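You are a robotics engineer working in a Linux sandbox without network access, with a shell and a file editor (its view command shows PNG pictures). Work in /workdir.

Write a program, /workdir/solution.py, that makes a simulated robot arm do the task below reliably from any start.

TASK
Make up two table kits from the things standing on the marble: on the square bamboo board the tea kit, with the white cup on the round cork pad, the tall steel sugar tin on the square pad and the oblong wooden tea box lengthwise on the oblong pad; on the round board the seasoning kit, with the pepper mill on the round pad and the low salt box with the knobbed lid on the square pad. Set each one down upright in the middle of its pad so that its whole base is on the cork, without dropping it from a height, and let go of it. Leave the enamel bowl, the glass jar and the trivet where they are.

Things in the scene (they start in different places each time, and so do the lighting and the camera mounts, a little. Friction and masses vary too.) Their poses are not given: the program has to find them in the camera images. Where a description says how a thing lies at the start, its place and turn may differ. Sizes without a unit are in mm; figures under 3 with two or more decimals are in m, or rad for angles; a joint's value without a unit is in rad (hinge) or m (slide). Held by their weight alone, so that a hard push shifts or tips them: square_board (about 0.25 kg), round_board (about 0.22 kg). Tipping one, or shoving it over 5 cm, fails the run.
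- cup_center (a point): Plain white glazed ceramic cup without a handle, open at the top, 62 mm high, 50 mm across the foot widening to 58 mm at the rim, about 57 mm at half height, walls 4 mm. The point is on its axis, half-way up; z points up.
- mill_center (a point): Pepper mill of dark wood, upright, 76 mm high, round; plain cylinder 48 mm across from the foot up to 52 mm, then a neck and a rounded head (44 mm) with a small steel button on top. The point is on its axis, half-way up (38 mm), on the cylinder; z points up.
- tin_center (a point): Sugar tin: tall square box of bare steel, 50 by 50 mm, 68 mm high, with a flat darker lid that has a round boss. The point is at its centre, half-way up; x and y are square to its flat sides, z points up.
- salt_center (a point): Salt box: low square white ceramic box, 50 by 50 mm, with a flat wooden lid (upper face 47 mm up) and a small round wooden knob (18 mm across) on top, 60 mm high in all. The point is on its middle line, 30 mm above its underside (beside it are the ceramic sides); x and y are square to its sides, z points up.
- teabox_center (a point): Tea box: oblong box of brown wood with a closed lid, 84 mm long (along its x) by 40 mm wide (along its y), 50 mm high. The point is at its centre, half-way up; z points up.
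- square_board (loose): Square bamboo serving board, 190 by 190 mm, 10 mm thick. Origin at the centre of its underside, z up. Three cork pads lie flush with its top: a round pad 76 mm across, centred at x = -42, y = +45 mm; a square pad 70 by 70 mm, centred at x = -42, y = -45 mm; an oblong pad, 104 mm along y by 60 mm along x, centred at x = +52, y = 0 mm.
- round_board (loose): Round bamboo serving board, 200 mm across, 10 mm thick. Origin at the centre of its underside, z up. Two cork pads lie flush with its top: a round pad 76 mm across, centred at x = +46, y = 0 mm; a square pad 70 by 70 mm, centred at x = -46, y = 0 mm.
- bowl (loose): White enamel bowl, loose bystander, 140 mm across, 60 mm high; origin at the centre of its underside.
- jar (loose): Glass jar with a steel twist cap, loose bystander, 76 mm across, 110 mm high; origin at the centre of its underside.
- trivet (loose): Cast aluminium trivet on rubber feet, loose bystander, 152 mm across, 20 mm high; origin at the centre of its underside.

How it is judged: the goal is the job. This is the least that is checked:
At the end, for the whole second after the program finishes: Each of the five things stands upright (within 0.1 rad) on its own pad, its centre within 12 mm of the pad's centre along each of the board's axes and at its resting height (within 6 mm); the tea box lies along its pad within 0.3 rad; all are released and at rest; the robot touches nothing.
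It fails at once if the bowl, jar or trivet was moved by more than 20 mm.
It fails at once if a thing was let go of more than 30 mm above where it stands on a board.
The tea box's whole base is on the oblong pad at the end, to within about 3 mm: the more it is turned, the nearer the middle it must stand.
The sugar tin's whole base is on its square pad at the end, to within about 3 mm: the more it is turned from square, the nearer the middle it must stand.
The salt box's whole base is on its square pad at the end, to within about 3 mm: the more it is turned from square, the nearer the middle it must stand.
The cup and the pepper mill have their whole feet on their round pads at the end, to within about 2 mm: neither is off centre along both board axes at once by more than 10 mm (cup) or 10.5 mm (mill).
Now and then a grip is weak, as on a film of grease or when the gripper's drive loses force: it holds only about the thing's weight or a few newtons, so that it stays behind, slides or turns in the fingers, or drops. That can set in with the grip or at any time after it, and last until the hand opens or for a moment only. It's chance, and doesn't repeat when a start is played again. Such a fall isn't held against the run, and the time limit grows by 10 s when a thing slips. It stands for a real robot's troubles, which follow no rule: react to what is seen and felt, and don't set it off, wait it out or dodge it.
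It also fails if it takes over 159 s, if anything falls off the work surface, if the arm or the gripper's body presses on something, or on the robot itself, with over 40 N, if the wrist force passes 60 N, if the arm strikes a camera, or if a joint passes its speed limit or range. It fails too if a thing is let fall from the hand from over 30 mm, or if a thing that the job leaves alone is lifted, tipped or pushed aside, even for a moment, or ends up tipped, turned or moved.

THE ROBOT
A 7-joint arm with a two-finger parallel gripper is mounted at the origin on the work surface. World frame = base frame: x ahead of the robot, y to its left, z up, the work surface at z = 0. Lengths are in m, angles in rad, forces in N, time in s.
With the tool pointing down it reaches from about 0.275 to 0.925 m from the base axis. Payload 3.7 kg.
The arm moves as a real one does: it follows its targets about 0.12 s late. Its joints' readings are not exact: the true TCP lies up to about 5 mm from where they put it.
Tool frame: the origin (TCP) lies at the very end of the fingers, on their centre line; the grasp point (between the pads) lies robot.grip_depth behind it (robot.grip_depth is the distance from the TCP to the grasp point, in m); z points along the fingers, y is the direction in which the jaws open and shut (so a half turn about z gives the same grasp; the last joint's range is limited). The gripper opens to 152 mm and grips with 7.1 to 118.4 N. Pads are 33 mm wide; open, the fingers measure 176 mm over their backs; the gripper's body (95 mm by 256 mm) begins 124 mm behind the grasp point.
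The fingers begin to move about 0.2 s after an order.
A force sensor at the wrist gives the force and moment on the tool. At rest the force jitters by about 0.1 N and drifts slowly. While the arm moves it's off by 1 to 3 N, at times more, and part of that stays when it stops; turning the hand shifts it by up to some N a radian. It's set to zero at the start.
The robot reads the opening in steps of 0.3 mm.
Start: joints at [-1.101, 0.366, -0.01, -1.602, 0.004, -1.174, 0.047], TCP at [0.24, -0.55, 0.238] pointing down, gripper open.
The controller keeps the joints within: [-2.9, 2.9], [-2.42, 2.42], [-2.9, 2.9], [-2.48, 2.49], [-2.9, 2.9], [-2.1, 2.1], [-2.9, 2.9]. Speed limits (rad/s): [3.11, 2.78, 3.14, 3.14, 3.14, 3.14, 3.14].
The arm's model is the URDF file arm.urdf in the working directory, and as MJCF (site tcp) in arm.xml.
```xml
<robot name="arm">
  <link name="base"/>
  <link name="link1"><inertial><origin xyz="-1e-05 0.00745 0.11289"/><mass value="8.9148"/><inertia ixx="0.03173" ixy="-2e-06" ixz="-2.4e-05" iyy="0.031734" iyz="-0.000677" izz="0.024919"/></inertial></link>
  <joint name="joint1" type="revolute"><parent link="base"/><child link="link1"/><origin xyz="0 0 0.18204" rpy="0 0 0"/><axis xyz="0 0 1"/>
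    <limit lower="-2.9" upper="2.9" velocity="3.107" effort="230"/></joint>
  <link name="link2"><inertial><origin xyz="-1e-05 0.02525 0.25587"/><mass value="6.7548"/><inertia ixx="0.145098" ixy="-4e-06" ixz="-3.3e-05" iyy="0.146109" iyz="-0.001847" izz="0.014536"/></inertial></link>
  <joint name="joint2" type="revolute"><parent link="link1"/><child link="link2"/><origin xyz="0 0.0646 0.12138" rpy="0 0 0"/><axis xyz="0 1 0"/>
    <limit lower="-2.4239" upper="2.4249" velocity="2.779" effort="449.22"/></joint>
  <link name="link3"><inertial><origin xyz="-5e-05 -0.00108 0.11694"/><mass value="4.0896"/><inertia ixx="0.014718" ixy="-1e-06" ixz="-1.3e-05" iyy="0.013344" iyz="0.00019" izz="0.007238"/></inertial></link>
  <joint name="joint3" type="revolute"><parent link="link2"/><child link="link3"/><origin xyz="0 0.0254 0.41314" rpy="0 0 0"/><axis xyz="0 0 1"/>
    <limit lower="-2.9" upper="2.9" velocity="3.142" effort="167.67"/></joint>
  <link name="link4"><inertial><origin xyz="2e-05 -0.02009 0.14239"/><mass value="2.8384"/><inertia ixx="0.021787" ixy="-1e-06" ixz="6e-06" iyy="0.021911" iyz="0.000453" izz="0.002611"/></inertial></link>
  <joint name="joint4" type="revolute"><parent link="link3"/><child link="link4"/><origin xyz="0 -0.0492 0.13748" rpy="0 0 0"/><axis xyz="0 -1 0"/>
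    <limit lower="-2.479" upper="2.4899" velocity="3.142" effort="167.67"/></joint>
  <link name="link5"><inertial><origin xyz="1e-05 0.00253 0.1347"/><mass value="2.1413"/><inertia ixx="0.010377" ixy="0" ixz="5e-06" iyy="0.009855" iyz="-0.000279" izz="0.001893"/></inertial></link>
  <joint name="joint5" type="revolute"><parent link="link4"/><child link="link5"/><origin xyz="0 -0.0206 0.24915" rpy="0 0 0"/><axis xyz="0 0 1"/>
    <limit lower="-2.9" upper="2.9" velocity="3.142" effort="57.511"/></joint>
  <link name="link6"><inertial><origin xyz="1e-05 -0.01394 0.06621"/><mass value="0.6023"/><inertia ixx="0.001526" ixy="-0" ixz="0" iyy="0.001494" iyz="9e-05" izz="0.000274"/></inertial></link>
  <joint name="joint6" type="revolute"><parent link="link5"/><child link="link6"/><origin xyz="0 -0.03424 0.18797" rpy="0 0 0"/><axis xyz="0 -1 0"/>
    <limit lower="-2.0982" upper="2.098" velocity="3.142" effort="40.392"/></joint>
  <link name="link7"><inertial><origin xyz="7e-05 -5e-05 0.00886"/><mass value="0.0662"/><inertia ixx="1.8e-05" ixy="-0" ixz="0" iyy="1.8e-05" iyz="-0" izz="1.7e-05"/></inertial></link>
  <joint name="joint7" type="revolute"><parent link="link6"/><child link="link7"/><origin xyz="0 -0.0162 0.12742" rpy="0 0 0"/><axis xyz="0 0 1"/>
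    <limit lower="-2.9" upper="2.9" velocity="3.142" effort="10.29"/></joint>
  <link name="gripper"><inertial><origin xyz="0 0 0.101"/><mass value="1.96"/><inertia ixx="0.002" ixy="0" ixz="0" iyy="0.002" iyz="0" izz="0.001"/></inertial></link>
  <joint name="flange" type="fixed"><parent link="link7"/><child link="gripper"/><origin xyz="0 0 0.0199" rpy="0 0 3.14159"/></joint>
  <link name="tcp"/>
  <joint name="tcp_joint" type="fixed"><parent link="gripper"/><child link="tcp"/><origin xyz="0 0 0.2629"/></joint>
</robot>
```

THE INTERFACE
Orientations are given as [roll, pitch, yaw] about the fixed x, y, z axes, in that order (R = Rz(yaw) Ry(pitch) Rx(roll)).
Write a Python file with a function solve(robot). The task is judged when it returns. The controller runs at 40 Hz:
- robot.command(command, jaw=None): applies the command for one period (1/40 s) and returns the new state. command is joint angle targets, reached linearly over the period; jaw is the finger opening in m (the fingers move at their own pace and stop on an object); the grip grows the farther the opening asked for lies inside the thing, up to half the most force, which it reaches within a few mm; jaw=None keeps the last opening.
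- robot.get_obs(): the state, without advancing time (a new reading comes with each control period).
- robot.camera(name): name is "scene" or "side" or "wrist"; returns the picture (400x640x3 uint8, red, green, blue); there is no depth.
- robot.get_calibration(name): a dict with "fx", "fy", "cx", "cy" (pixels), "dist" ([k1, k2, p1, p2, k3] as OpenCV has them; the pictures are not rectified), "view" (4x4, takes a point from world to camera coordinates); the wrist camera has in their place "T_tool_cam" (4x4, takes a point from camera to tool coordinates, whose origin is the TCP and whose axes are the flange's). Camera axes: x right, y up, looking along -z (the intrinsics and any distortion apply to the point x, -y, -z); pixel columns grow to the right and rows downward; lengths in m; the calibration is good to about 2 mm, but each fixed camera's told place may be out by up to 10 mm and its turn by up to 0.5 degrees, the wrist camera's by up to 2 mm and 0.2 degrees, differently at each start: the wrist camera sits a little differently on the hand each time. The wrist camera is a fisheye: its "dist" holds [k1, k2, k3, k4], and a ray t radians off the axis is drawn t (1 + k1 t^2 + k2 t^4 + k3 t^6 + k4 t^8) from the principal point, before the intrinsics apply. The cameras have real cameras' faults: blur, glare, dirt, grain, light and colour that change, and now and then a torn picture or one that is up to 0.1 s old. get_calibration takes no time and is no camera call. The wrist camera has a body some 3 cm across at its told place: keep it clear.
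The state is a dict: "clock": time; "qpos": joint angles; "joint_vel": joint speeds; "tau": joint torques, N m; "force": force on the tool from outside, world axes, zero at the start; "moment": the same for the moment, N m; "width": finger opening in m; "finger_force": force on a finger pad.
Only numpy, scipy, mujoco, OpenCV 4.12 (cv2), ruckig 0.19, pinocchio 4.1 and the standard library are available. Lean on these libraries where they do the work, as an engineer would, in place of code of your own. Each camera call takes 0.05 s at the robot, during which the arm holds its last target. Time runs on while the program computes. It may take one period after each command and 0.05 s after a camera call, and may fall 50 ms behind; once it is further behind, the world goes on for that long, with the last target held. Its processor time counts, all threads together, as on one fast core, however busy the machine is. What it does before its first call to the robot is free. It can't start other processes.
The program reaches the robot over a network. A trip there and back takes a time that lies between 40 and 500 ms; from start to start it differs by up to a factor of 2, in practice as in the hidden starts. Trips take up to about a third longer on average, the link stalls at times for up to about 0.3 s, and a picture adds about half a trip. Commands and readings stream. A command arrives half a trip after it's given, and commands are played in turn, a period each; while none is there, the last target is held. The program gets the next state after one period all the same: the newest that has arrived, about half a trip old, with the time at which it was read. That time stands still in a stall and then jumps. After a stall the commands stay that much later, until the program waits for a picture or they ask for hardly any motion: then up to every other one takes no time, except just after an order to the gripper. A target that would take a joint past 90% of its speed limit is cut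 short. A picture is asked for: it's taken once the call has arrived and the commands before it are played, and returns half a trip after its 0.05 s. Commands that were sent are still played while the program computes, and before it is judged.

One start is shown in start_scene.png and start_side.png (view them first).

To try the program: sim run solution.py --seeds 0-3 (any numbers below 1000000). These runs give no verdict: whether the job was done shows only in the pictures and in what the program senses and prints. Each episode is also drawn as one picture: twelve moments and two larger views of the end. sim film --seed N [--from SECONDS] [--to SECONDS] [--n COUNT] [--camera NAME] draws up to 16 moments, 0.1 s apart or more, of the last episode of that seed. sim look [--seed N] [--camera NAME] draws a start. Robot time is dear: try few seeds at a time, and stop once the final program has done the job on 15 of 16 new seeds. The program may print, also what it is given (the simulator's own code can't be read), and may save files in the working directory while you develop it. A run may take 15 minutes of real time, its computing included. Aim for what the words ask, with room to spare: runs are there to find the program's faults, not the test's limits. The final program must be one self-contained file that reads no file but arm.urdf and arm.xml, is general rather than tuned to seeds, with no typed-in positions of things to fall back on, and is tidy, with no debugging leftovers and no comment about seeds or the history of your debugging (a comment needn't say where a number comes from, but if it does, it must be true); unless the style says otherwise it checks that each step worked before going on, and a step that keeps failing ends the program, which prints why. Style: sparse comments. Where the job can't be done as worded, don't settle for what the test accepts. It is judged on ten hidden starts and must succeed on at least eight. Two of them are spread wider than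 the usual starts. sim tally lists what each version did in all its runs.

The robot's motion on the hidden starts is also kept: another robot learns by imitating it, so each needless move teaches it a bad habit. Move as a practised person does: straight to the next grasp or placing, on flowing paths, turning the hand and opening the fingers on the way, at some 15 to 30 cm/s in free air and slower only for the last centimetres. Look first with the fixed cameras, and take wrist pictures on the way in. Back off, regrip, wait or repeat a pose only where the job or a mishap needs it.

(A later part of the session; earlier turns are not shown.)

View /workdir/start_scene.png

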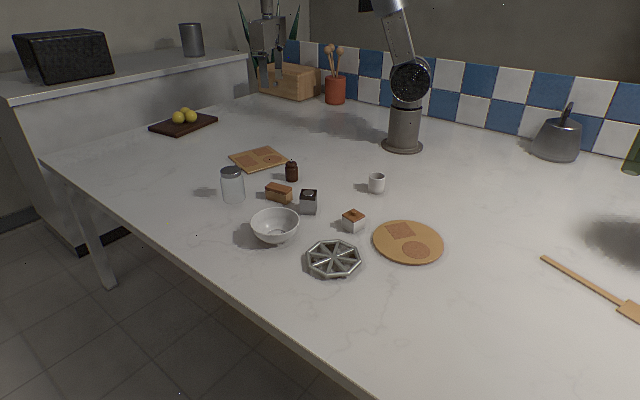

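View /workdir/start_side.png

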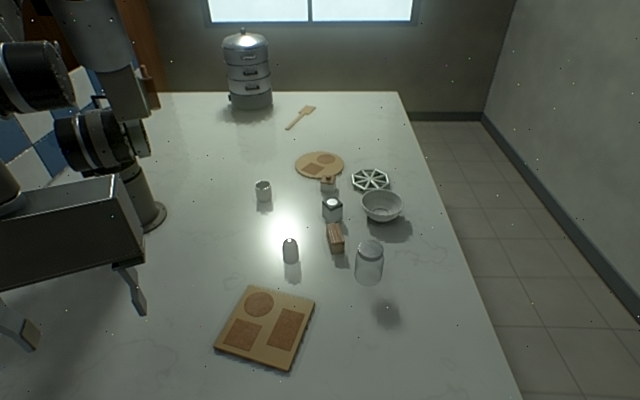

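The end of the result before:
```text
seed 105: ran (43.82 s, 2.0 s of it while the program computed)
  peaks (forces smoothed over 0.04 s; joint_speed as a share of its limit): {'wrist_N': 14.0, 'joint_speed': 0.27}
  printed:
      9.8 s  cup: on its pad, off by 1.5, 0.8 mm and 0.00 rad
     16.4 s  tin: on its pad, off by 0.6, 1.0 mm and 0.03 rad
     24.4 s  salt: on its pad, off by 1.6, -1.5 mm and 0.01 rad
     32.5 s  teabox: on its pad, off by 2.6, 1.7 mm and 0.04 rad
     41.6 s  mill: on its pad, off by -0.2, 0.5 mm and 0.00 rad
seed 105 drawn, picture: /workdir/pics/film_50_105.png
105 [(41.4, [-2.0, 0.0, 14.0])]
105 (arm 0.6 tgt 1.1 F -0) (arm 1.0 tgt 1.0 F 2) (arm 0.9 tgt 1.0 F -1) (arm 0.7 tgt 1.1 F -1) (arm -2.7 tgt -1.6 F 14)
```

```bash
cd /workdir && md5sum solution.py && sim run solution.py --seeds 200-203 | tee data/final_1.txt
```

```text
c80c8308b55f312d5e84c2c70f9f355e  solution.py
seed 200: ran (44.48 s, 1.85 s of it while the program computed)
  peaks (forces smoothed over 0.04 s; joint_speed as a share of its limit): {'wrist_N': 10.82, 'joint_speed': 0.42}
  printed:
      9.1 s  mill: on its pad, off by 0.4, -2.5 mm and 0.00 rad
     17.1 s  cup: on its pad, off by 0.4, -0.3 mm and 0.00 rad
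     24.9 s  tin: on its pad, off by -0.5, 0.5 mm and 0.00 rad
     32.6 s  salt: on its pad, off by 0.6, 1.1 mm and 0.00 rad
     42.2 s  teabox: on its pad, off by -0.7, -0.8 mm and -0.01 rad
     43.1 s  both kits are made up
seed 201: ran (40.48 s, 1.8 s of it while the program computed)
  peaks (forces smoothed over 0.04 s; joint_speed as a share of its limit): {'wrist_N': 11.85, 'joint_speed': 0.37}
  printed:
      9.6 s  salt: on its pad, off by 0.2, -0.7 mm and 0.01 rad
     16.3 s  mill: on its pad, off by 1.1, -1.5 mm and 0.00 rad
     23.5 s  teabox: on its pad, off by -1.8, -1.8 mm and -0.02 rad
     32.1 s  tin: on its pad, off by -1.0, 0.8 mm and -0.00 rad
     38.3 s  cup: on its pad, off by 0.9, -0.6 mm and 0.00 rad
     39.1 s  both kits are made up
seed 202: ran (40.02 s, 1.97 s of it while the program computed)
  peaks (forces smoothed over 0.04 s; joint_speed as a share of its limit): {'wrist_N': 4.74, 'joint_speed': 0.39}
  printed:
      9.9 s  teabox: on its pad, off by 0.9, -0.3 mm and -0.01 rad
     16.2 s  cup: on its pad, off by 0.7, -0.4 mm and 0.00 rad
     23.6 s  mill: on its pad, off by 0.3, -0.9 mm and 0.00 rad
     30.3 s  tin: on its pad, off by 0.7, -0.3 mm and -0.04 rad
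     37.8 s  salt: on its pad, off by -0.4, 0.3 mm and 0.03 rad
     38.7 s  both kits are made up
seed 203: ran (43.65 s, 2.01 s of it while the program computed)
  peaks (forces smoothed over 0.04 s; joint_speed as a share of its limit): {'wrist_N': 5.49, 'joint_speed': 0.27}
  printed:
     10.4 s  mill: on its pad, off by 0.0, -2.1 mm and 0.00 rad
     18.4 s  cup: on its pad, off by 1.7, -0.0 mm and 0.00 rad
     25.9 s  teabox: on its pad, off by 2.9, -1.1 mm and -0.01 rad
     33.5 s  salt: on its pad, off by 0.8, -2.3 mm and 0.02 rad
     41.5 s  tin: on its pad, off by 0.7, 0.1 mm and 0.02 rad
     42.3 s  both kits are made up
seed 200 drawn, picture: /workdir/pics/film_54_200.png
seed 201 drawn, picture: /workdir/pics/film_54_201.png
seed 202 drawn, picture: /workdir/pics/film_54_202.png
seed 203 drawn, picture: /workdir/pics/film_54_203.png
4 run
```

```bash
cd /workdir && cat > ends.py <<'E'
import cv2,numpy as np,glob,sys,os
rows=[]
for s in sys.argv[1:]:
    im=cv2.imread(max(glob.glob(f'pics/film_*_{s}.png'),key=os.path.getmtime))
    z=lambda a:cv2.resize(a[70:182,60:260],(400,225),interpolation=cv2.INTER_CUBIC)
    rows.append(np.hstack([np.vstack([z(im[:225,:300]),z(im[450:675,900:])]),im[675:]]))
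cv2.imwrite('pics/a.png',np.vstack(rows))
E
python3 ends.py 200 201 202 203
```

View /workdir/pics/a.png

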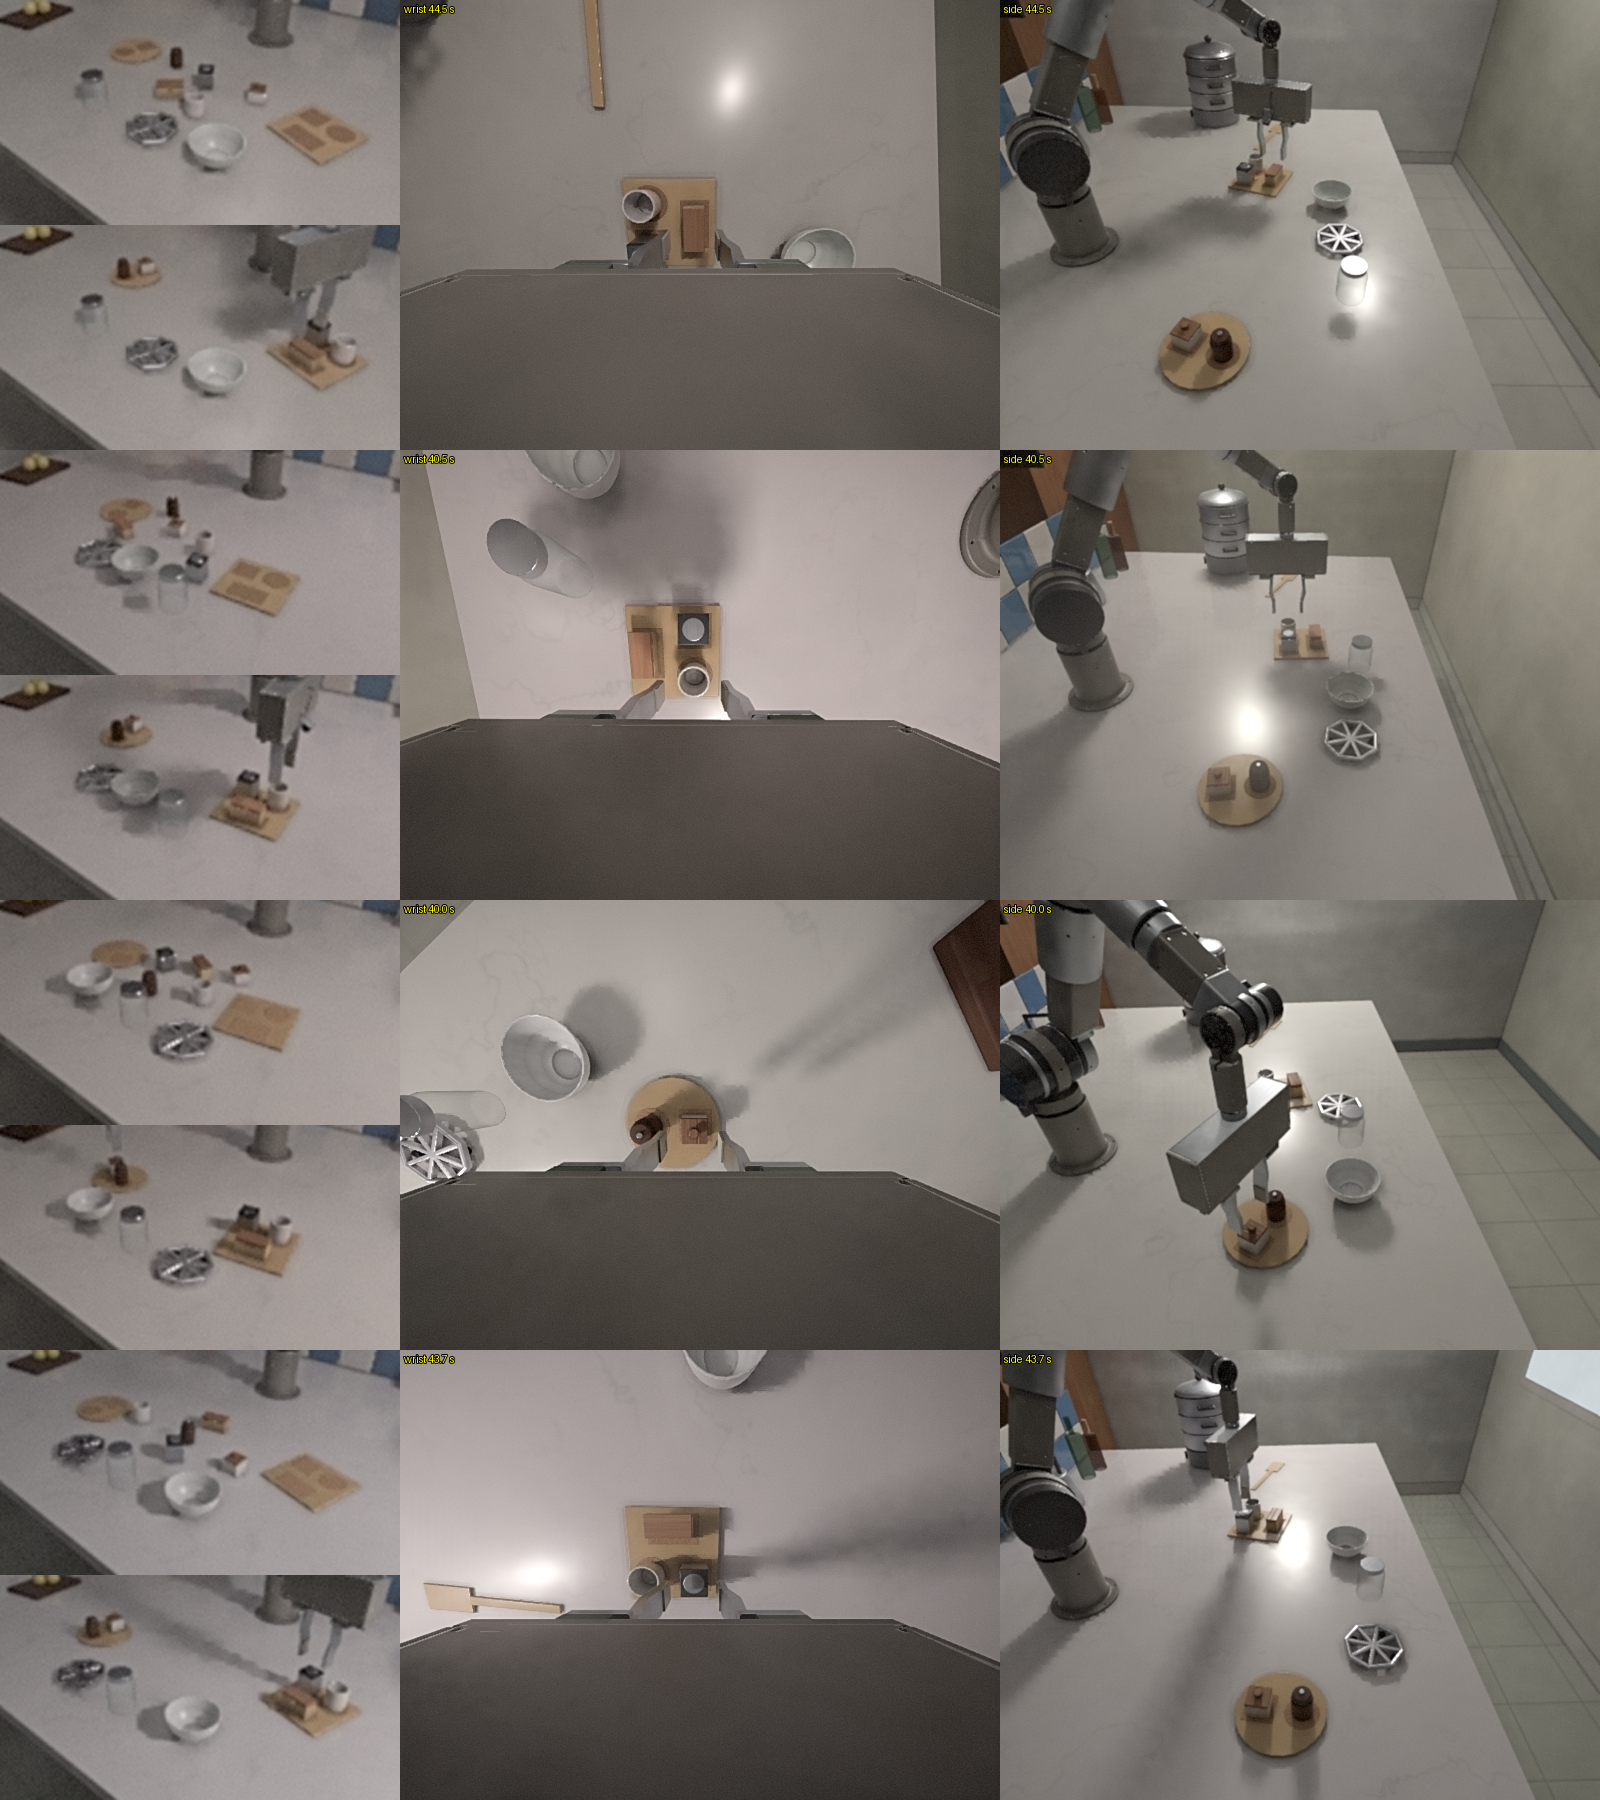

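```bash
cd /workdir && sim run solution.py --seeds 204-207 | tee data/final_2.txt; python3 ends.py 204 205 206 207
```

View /workdir/pics/a.png

```text
seed 204: ran (41.61 s, 2.04 s of it while the program computed)
  peaks (forces smoothed over 0.04 s; joint_speed as a share of its limit): {'wrist_N': 4.84, 'joint_speed': 0.47}
  printed:
      9.5 s  mill: on its pad, off by -0.9, -2.0 mm and 0.00 rad
     17.7 s  cup: on its pad, off by 0.2, -0.1 mm and 0.00 rad
     24.6 s  tin: on its pad, off by -0.3, -0.5 mm and -0.01 rad
     31.6 s  teabox: on its pad, off by 1.3, -0.5 mm and 0.00 rad
     39.4 s  salt: on its pad, off by 0.8, -1.7 mm and 0.00 rad
     40.3 s  both kits are made up
seed 205: ran (42.61 s, 1.86 s of it while the program computed)
  peaks (forces smoothed over 0.04 s; joint_speed as a share of its limit): {'wrist_N': 5.15, 'joint_speed': 0.29}
  printed:
     10.3 s  cup: on its pad, off by 0.4, -0.5 mm and 0.00 rad
     16.9 s  teabox: on its pad, off by 1.0, 0.1 mm and 0.01 rad
     24.8 s  mill: on its pad, off by 1.6, -2.5 mm and 0.00 rad
     32.3 s  tin: on its pad, off by 1.1, 1.2 mm and 0.01 rad
     40.4 s  salt: on its pad, off by 1.2, -1.4 mm and 0.00 rad
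     41.3 s  both kits are made up
seed 206: ran (43.09 s, 1.82 s of it while the program computed)
  peaks (forces smoothed over 0.04 s; joint_speed as a share of its limit): {'wrist_N': 5.27, 'joint_speed': 0.28}
  printed:
      9.7 s  salt: on its pad, off by -0.2, -0.4 mm and -0.03 rad
     17.6 s  teabox: on its pad, off by -0.8, -1.3 mm and -0.03 rad
     24.8 s  cup: on its pad, off by 1.0, 0.2 mm and 0.00 rad
     33.0 s  mill: on its pad, off by -1.7, 1.1 mm and 0.00 rad
     40.9 s  tin: on its pad, off by 1.7, 0.4 mm and 0.00 rad
     41.7 s  both kits are made up
seed 207: ran (44.25 s, 2.0 s of it while the program computed)
  peaks (forces smoothed over 0.04 s; joint_speed as a share of its limit): {'wrist_N': 4.54, 'joint_speed': 0.3}
  printed:
      9.6 s  salt: on its pad, off by 1.7, -0.5 mm and -0.01 rad
     17.3 s  tin: on its pad, off by 0.7, -1.1 mm and -0.00 rad
     25.4 s  teabox: on its pad, off by 2.0, 0.1 mm and -0.00 rad
     33.5 s  mill: on its pad, off by 1.3, 0.4 mm and 0.00 rad
     42.1 s  cup: on its pad, off by 1.1, 0.1 mm and 0.00 rad
     42.9 s  both kits are made up
seed 204 drawn, picture: /workdir/pics/film_58_204.png
seed 205 drawn, picture: /workdir/pics/film_58_205.png
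seed 206 drawn, picture: /workdir/pics/film_58_206.png
seed 207 drawn, picture: /workdir/pics/film_58_207.png
4 run
```

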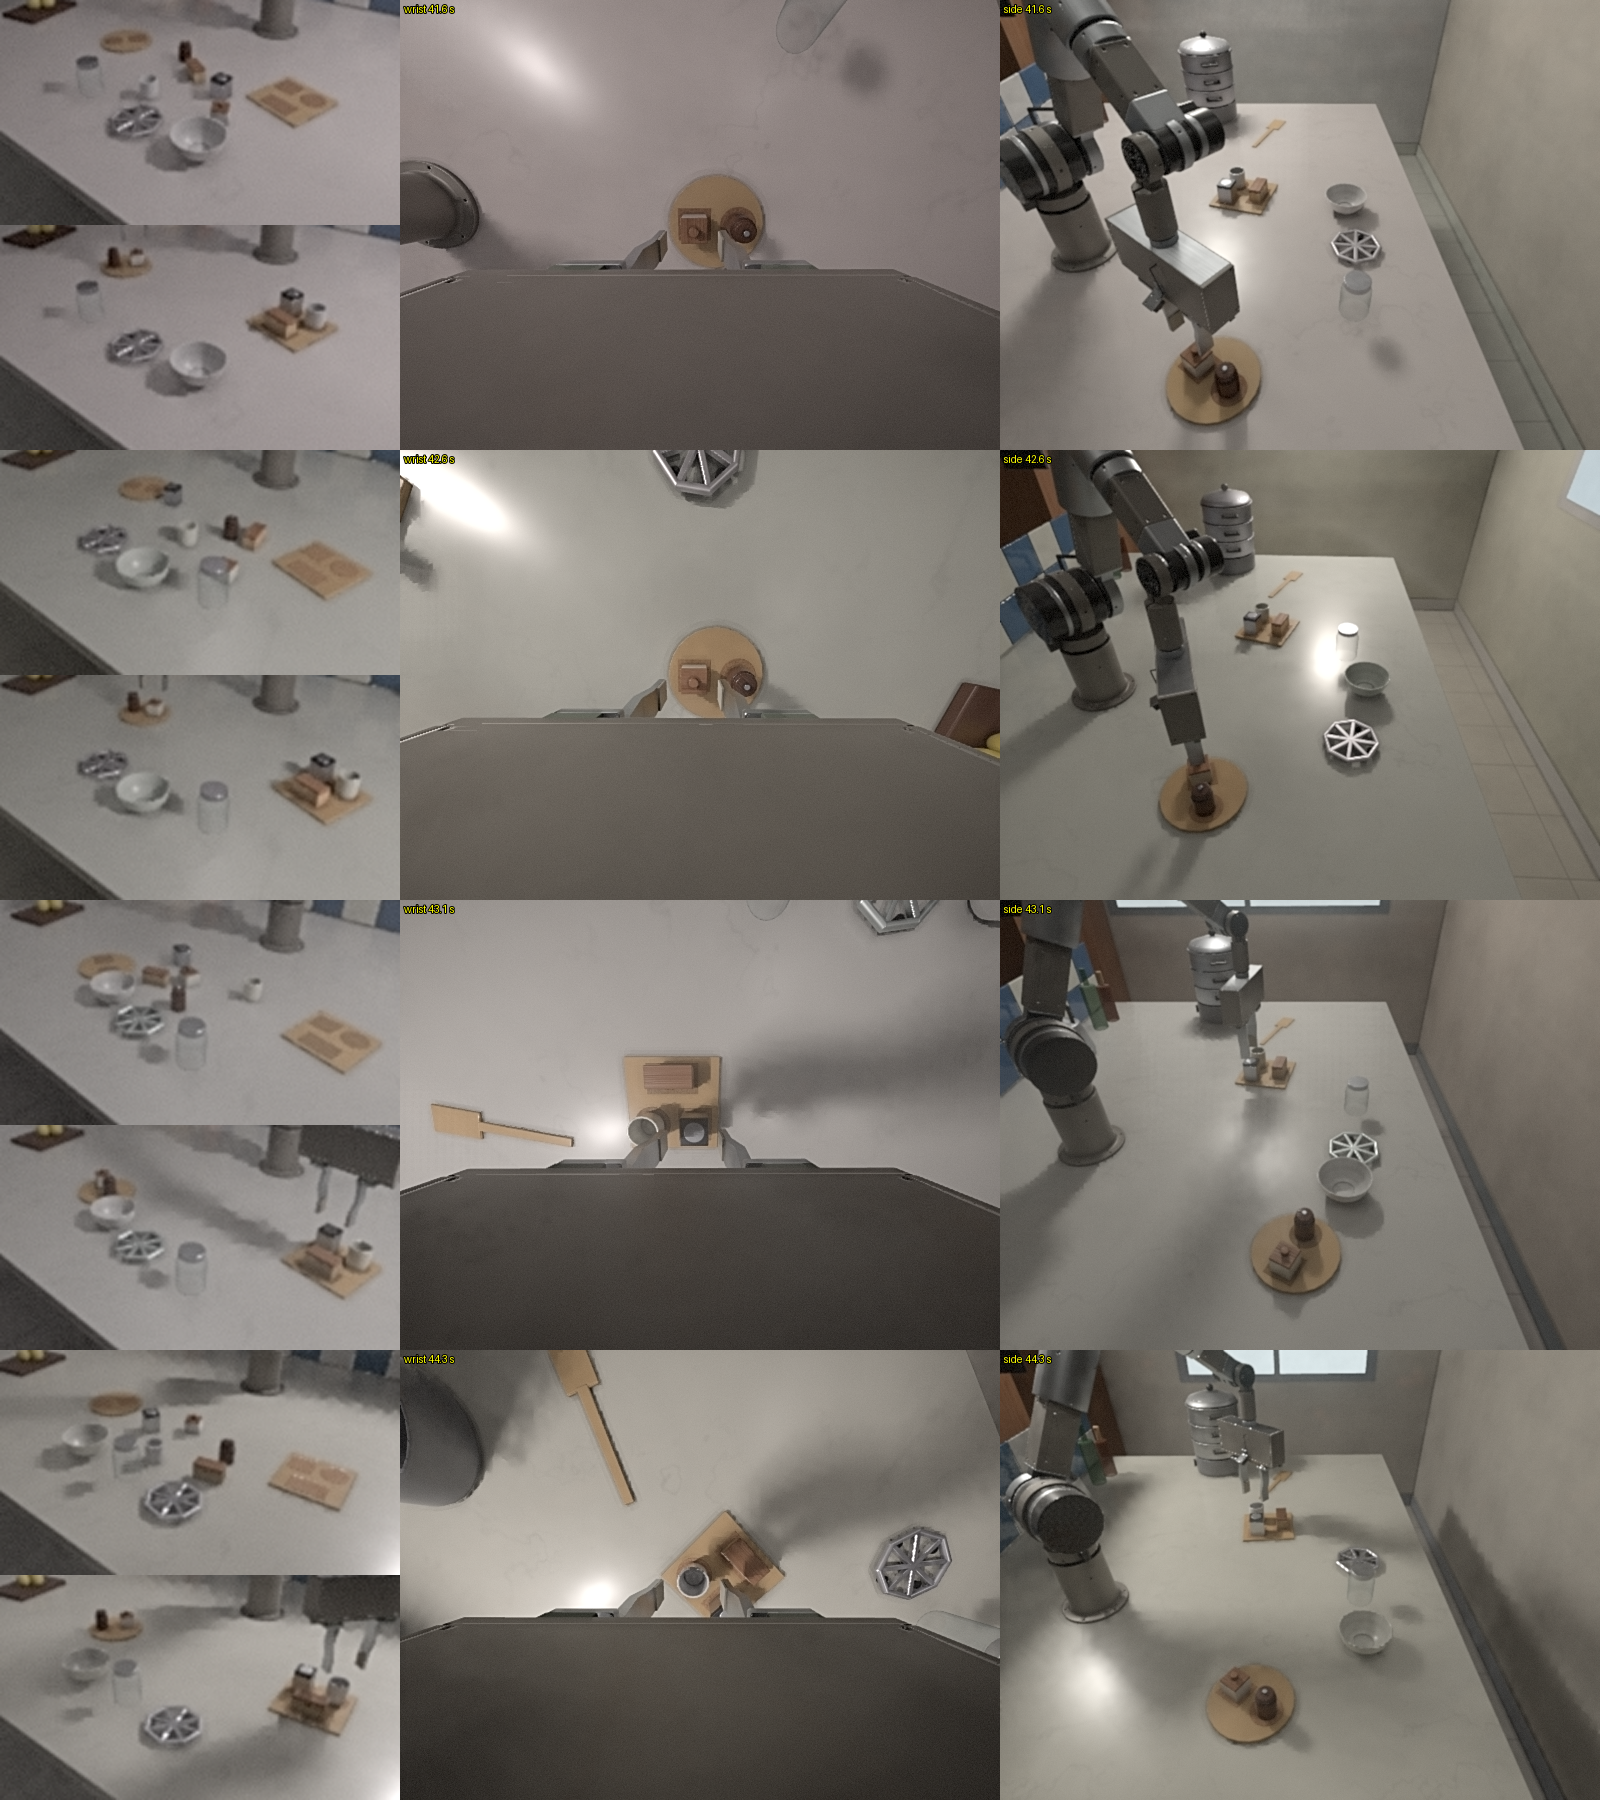

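```bash
cd /workdir && sim run solution.py --seeds 208-211 | tee data/final_3.txt; python3 ends.py 208 209 210 211
```

View /workdir/pics/a.png

```text
seed 208: ran (42.43 s, 2.17 s of it while the program computed)
  peaks (forces smoothed over 0.04 s; joint_speed as a share of its limit): {'wrist_N': 5.38, 'joint_speed': 0.33}
  printed:
      9.6 s  salt: on its pad, off by -1.0, 0.4 mm and 0.00 rad
     17.6 s  teabox: on its pad, off by 0.2, 1.6 mm and 0.05 rad
     24.7 s  cup: on its pad, off by 0.2, 2.5 mm and 0.00 rad
     32.8 s  mill: on its pad, off by -0.7, 0.3 mm and 0.00 rad
     40.2 s  tin: on its pad, off by 2.4, 1.1 mm and 0.01 rad
     41.1 s  both kits are made up
seed 209: ran (44.11 s, 3.7 s of it while the program computed)
  peaks (forces smoothed over 0.04 s; joint_speed as a share of its limit): {'wrist_N': 4.59, 'joint_speed': 0.28}
  printed:
      9.5 s  tin: on its pad, off by -0.9, 0.6 mm and -0.02 rad
     16.9 s  mill: on its pad, off by 0.9, -1.4 mm and 0.00 rad
     24.0 s  teabox: on its pad, off by 0.5, -0.4 mm and -0.01 rad
     31.2 s  salt: on its pad, off by 0.9, 0.2 mm and 0.01 rad
     41.9 s  cup: on its pad, off by -0.3, -0.9 mm and 0.00 rad
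     42.7 s  both kits are made up
seed 210: ran (48.99 s, 3.02 s of it while the program computed)
  peaks (forces smoothed over 0.04 s; joint_speed as a share of its limit): {'wrist_N': 13.0, 'joint_speed': 0.31}
  printed:
     13.7 s  salt: on its pad, off by -1.9, 0.8 mm and 0.01 rad
     20.4 s  cup: on its pad, off by 0.1, -1.4 mm and 0.00 rad
     24.6 s  teabox: it slipped out of the fingers
     31.5 s  teabox: on its pad, off by 3.0, -0.3 mm and 0.02 rad
     39.1 s  mill: on its pad, off by 1.8, -1.0 mm and 0.00 rad
     46.8 s  tin: on its pad, off by 1.9, -0.1 mm and -0.01 rad
     47.6 s  both kits are made up
seed 211: ran (44.63 s, 2.26 s of it while the program computed)
  peaks (forces smoothed over 0.04 s; joint_speed as a share of its limit): {'wrist_N': 10.89, 'joint_speed': 0.35}
  printed:
      9.0 s  mill: on its pad, off by 0.9, 0.2 mm and 0.00 rad
     17.5 s  salt: on its pad, off by -0.8, -2.4 mm and 0.02 rad
     22.1 s  teabox: it slipped out of the fingers
     29.1 s  teabox: on its pad, off by 1.5, 1.3 mm and 0.02 rad
     35.3 s  cup: on its pad, off by 0.5, -0.1 mm and 0.00 rad
     42.4 s  tin: on its pad, off by -0.6, 1.1 mm and -0.03 rad
     43.3 s  both kits are made up
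seed 208 drawn, picture: /workdir/pics/film_62_208.png
seed 209 drawn, picture: /workdir/pics/film_62_209.png
seed 210 drawn, picture: /workdir/pics/film_62_210.png
seed 211 drawn, picture: /workdir/pics/film_62_211.png
4 run
```

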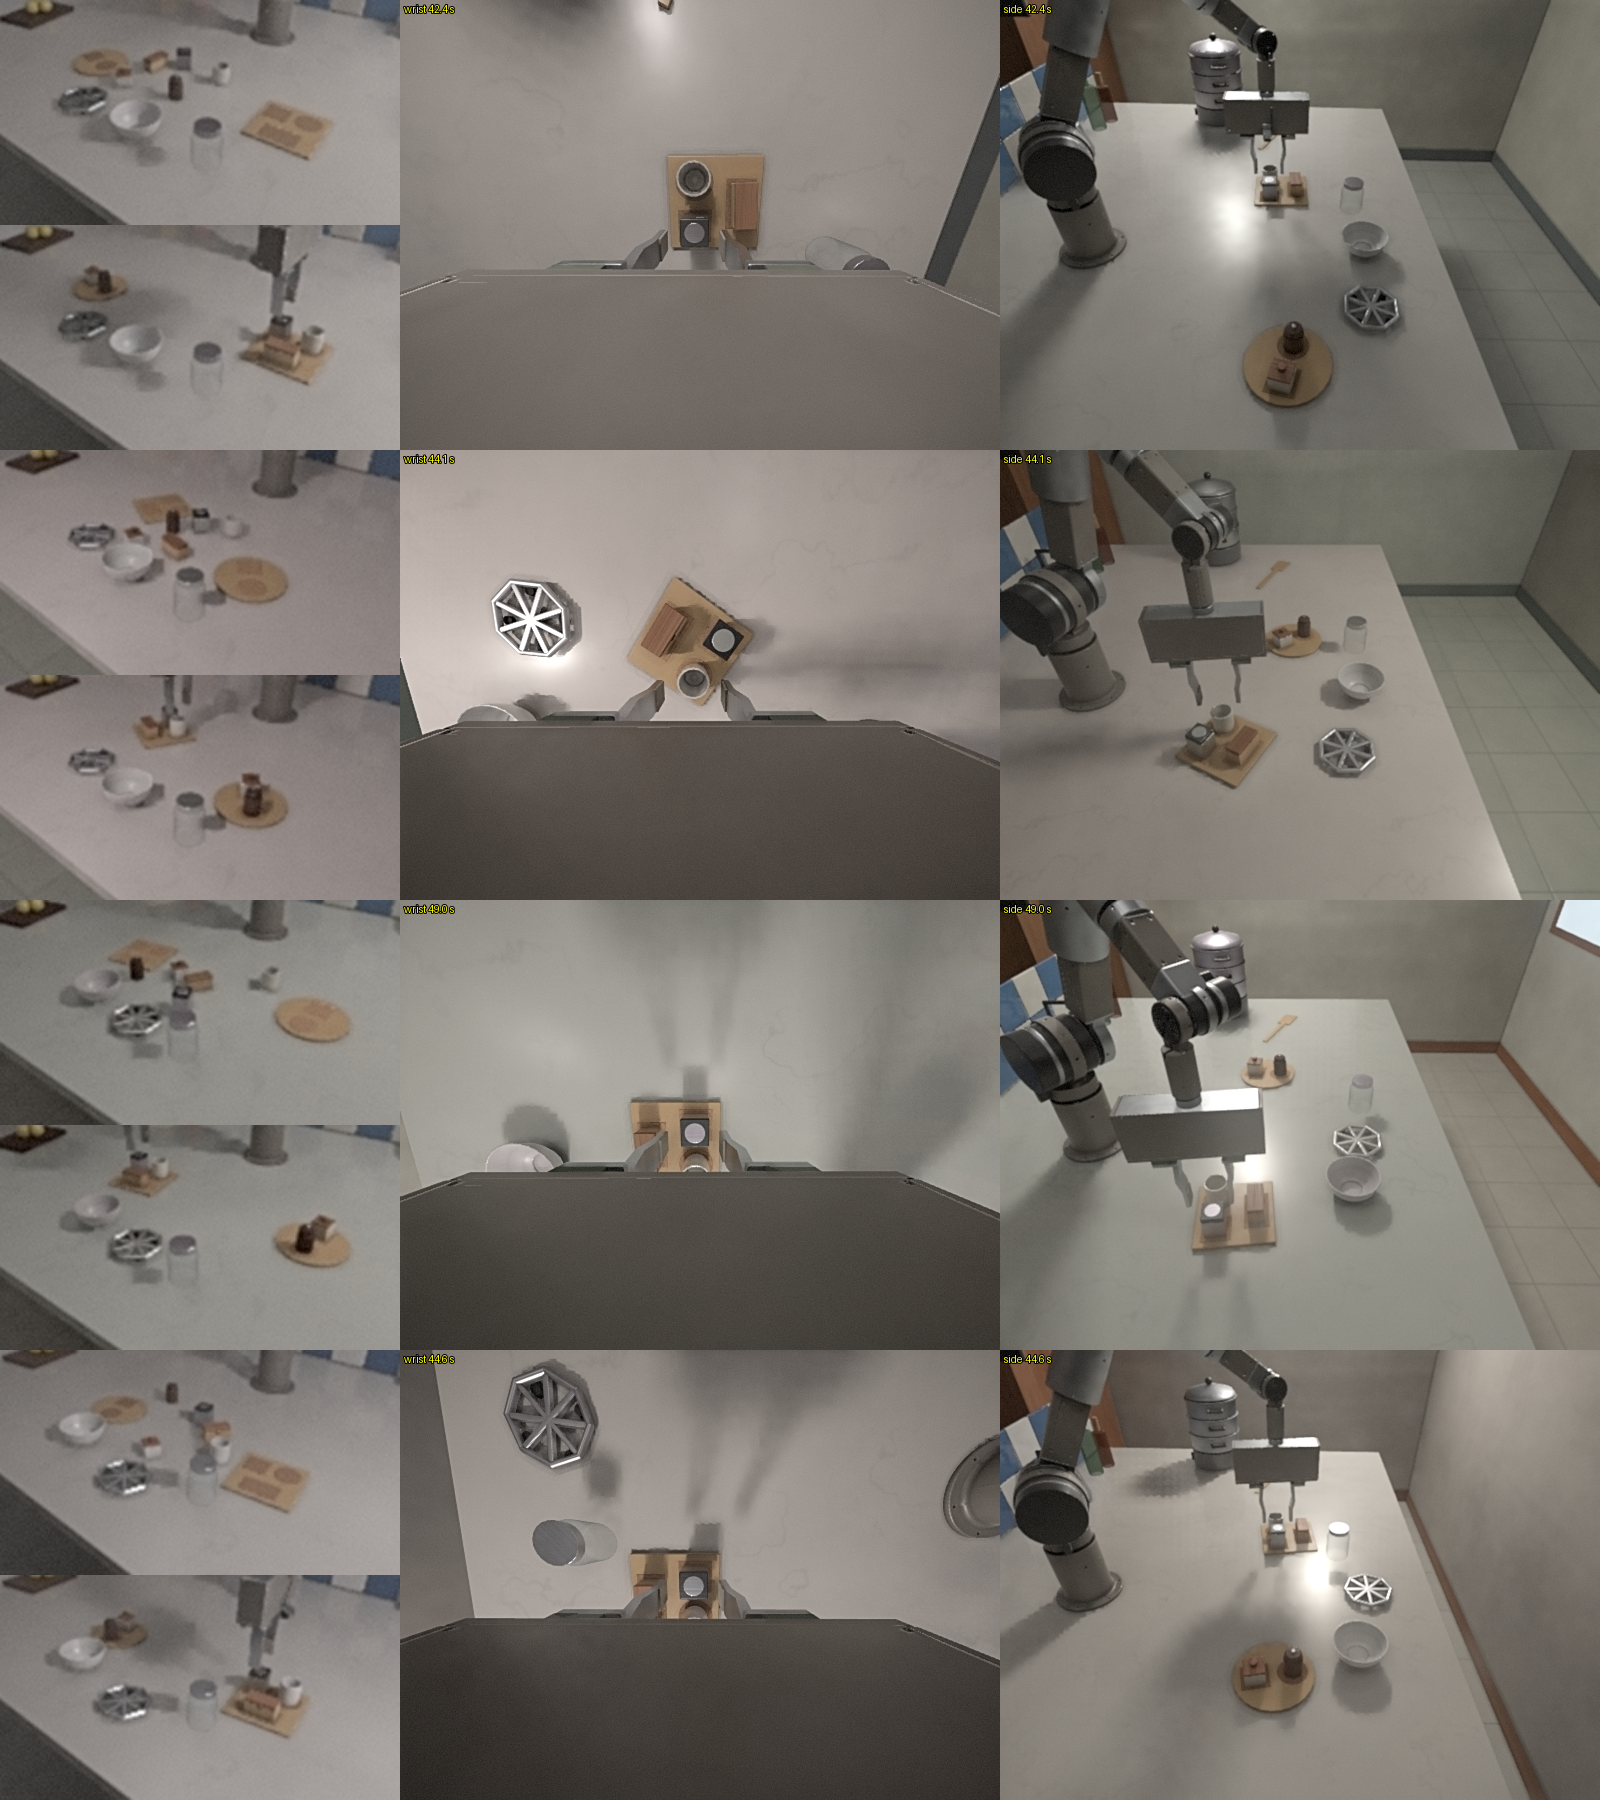

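```bash
cd /workdir && sim film --seed 210 --from 22.6 --to 25.4 --n 8 --camera wrist; sim film --seed 211 --from 20.1 --to 22.9 --n 8 --camera wrist; sim film --seed 210 --from 1.5 --to 13.5 --n 16 --camera wrist; sim film --seed 209 --from 32 --to 41.5 --n 16 --camera wrist; python3 - <<'E'
import cv2,numpy as np,glob,os
f=sorted(glob.glob('pics/part_*.png'),key=os.path.getmtime)[-4:]
rows=[]
for p in f:
    im=cv2.imread(p); print(im.shape)
    h=225 if p in f[2:] else im.shape[0]//(3 if im.shape[0]==900 else 2)
    rows+=[im[r:r+int(h*.64)] for r in range(0,im.shape[0],h)]
cv2.imwrite('pics/a.png',np.vstack(rows[:-8]));cv2.imwrite('pics/b.png',np.vstack(rows[-8:]))
E
```

View /workdir/pics/a.png

View /workdir/pics/b.png

```text
picture: /workdir/pics/part_5_210.png
picture: /workdir/pics/part_6_211.png
picture: /workdir/pics/part_7_210.png
picture: /workdir/pics/part_8_209.png
(900, 1200, 3)
(900, 1200, 3)
(900, 1200, 3)
(900, 1200, 3)
```

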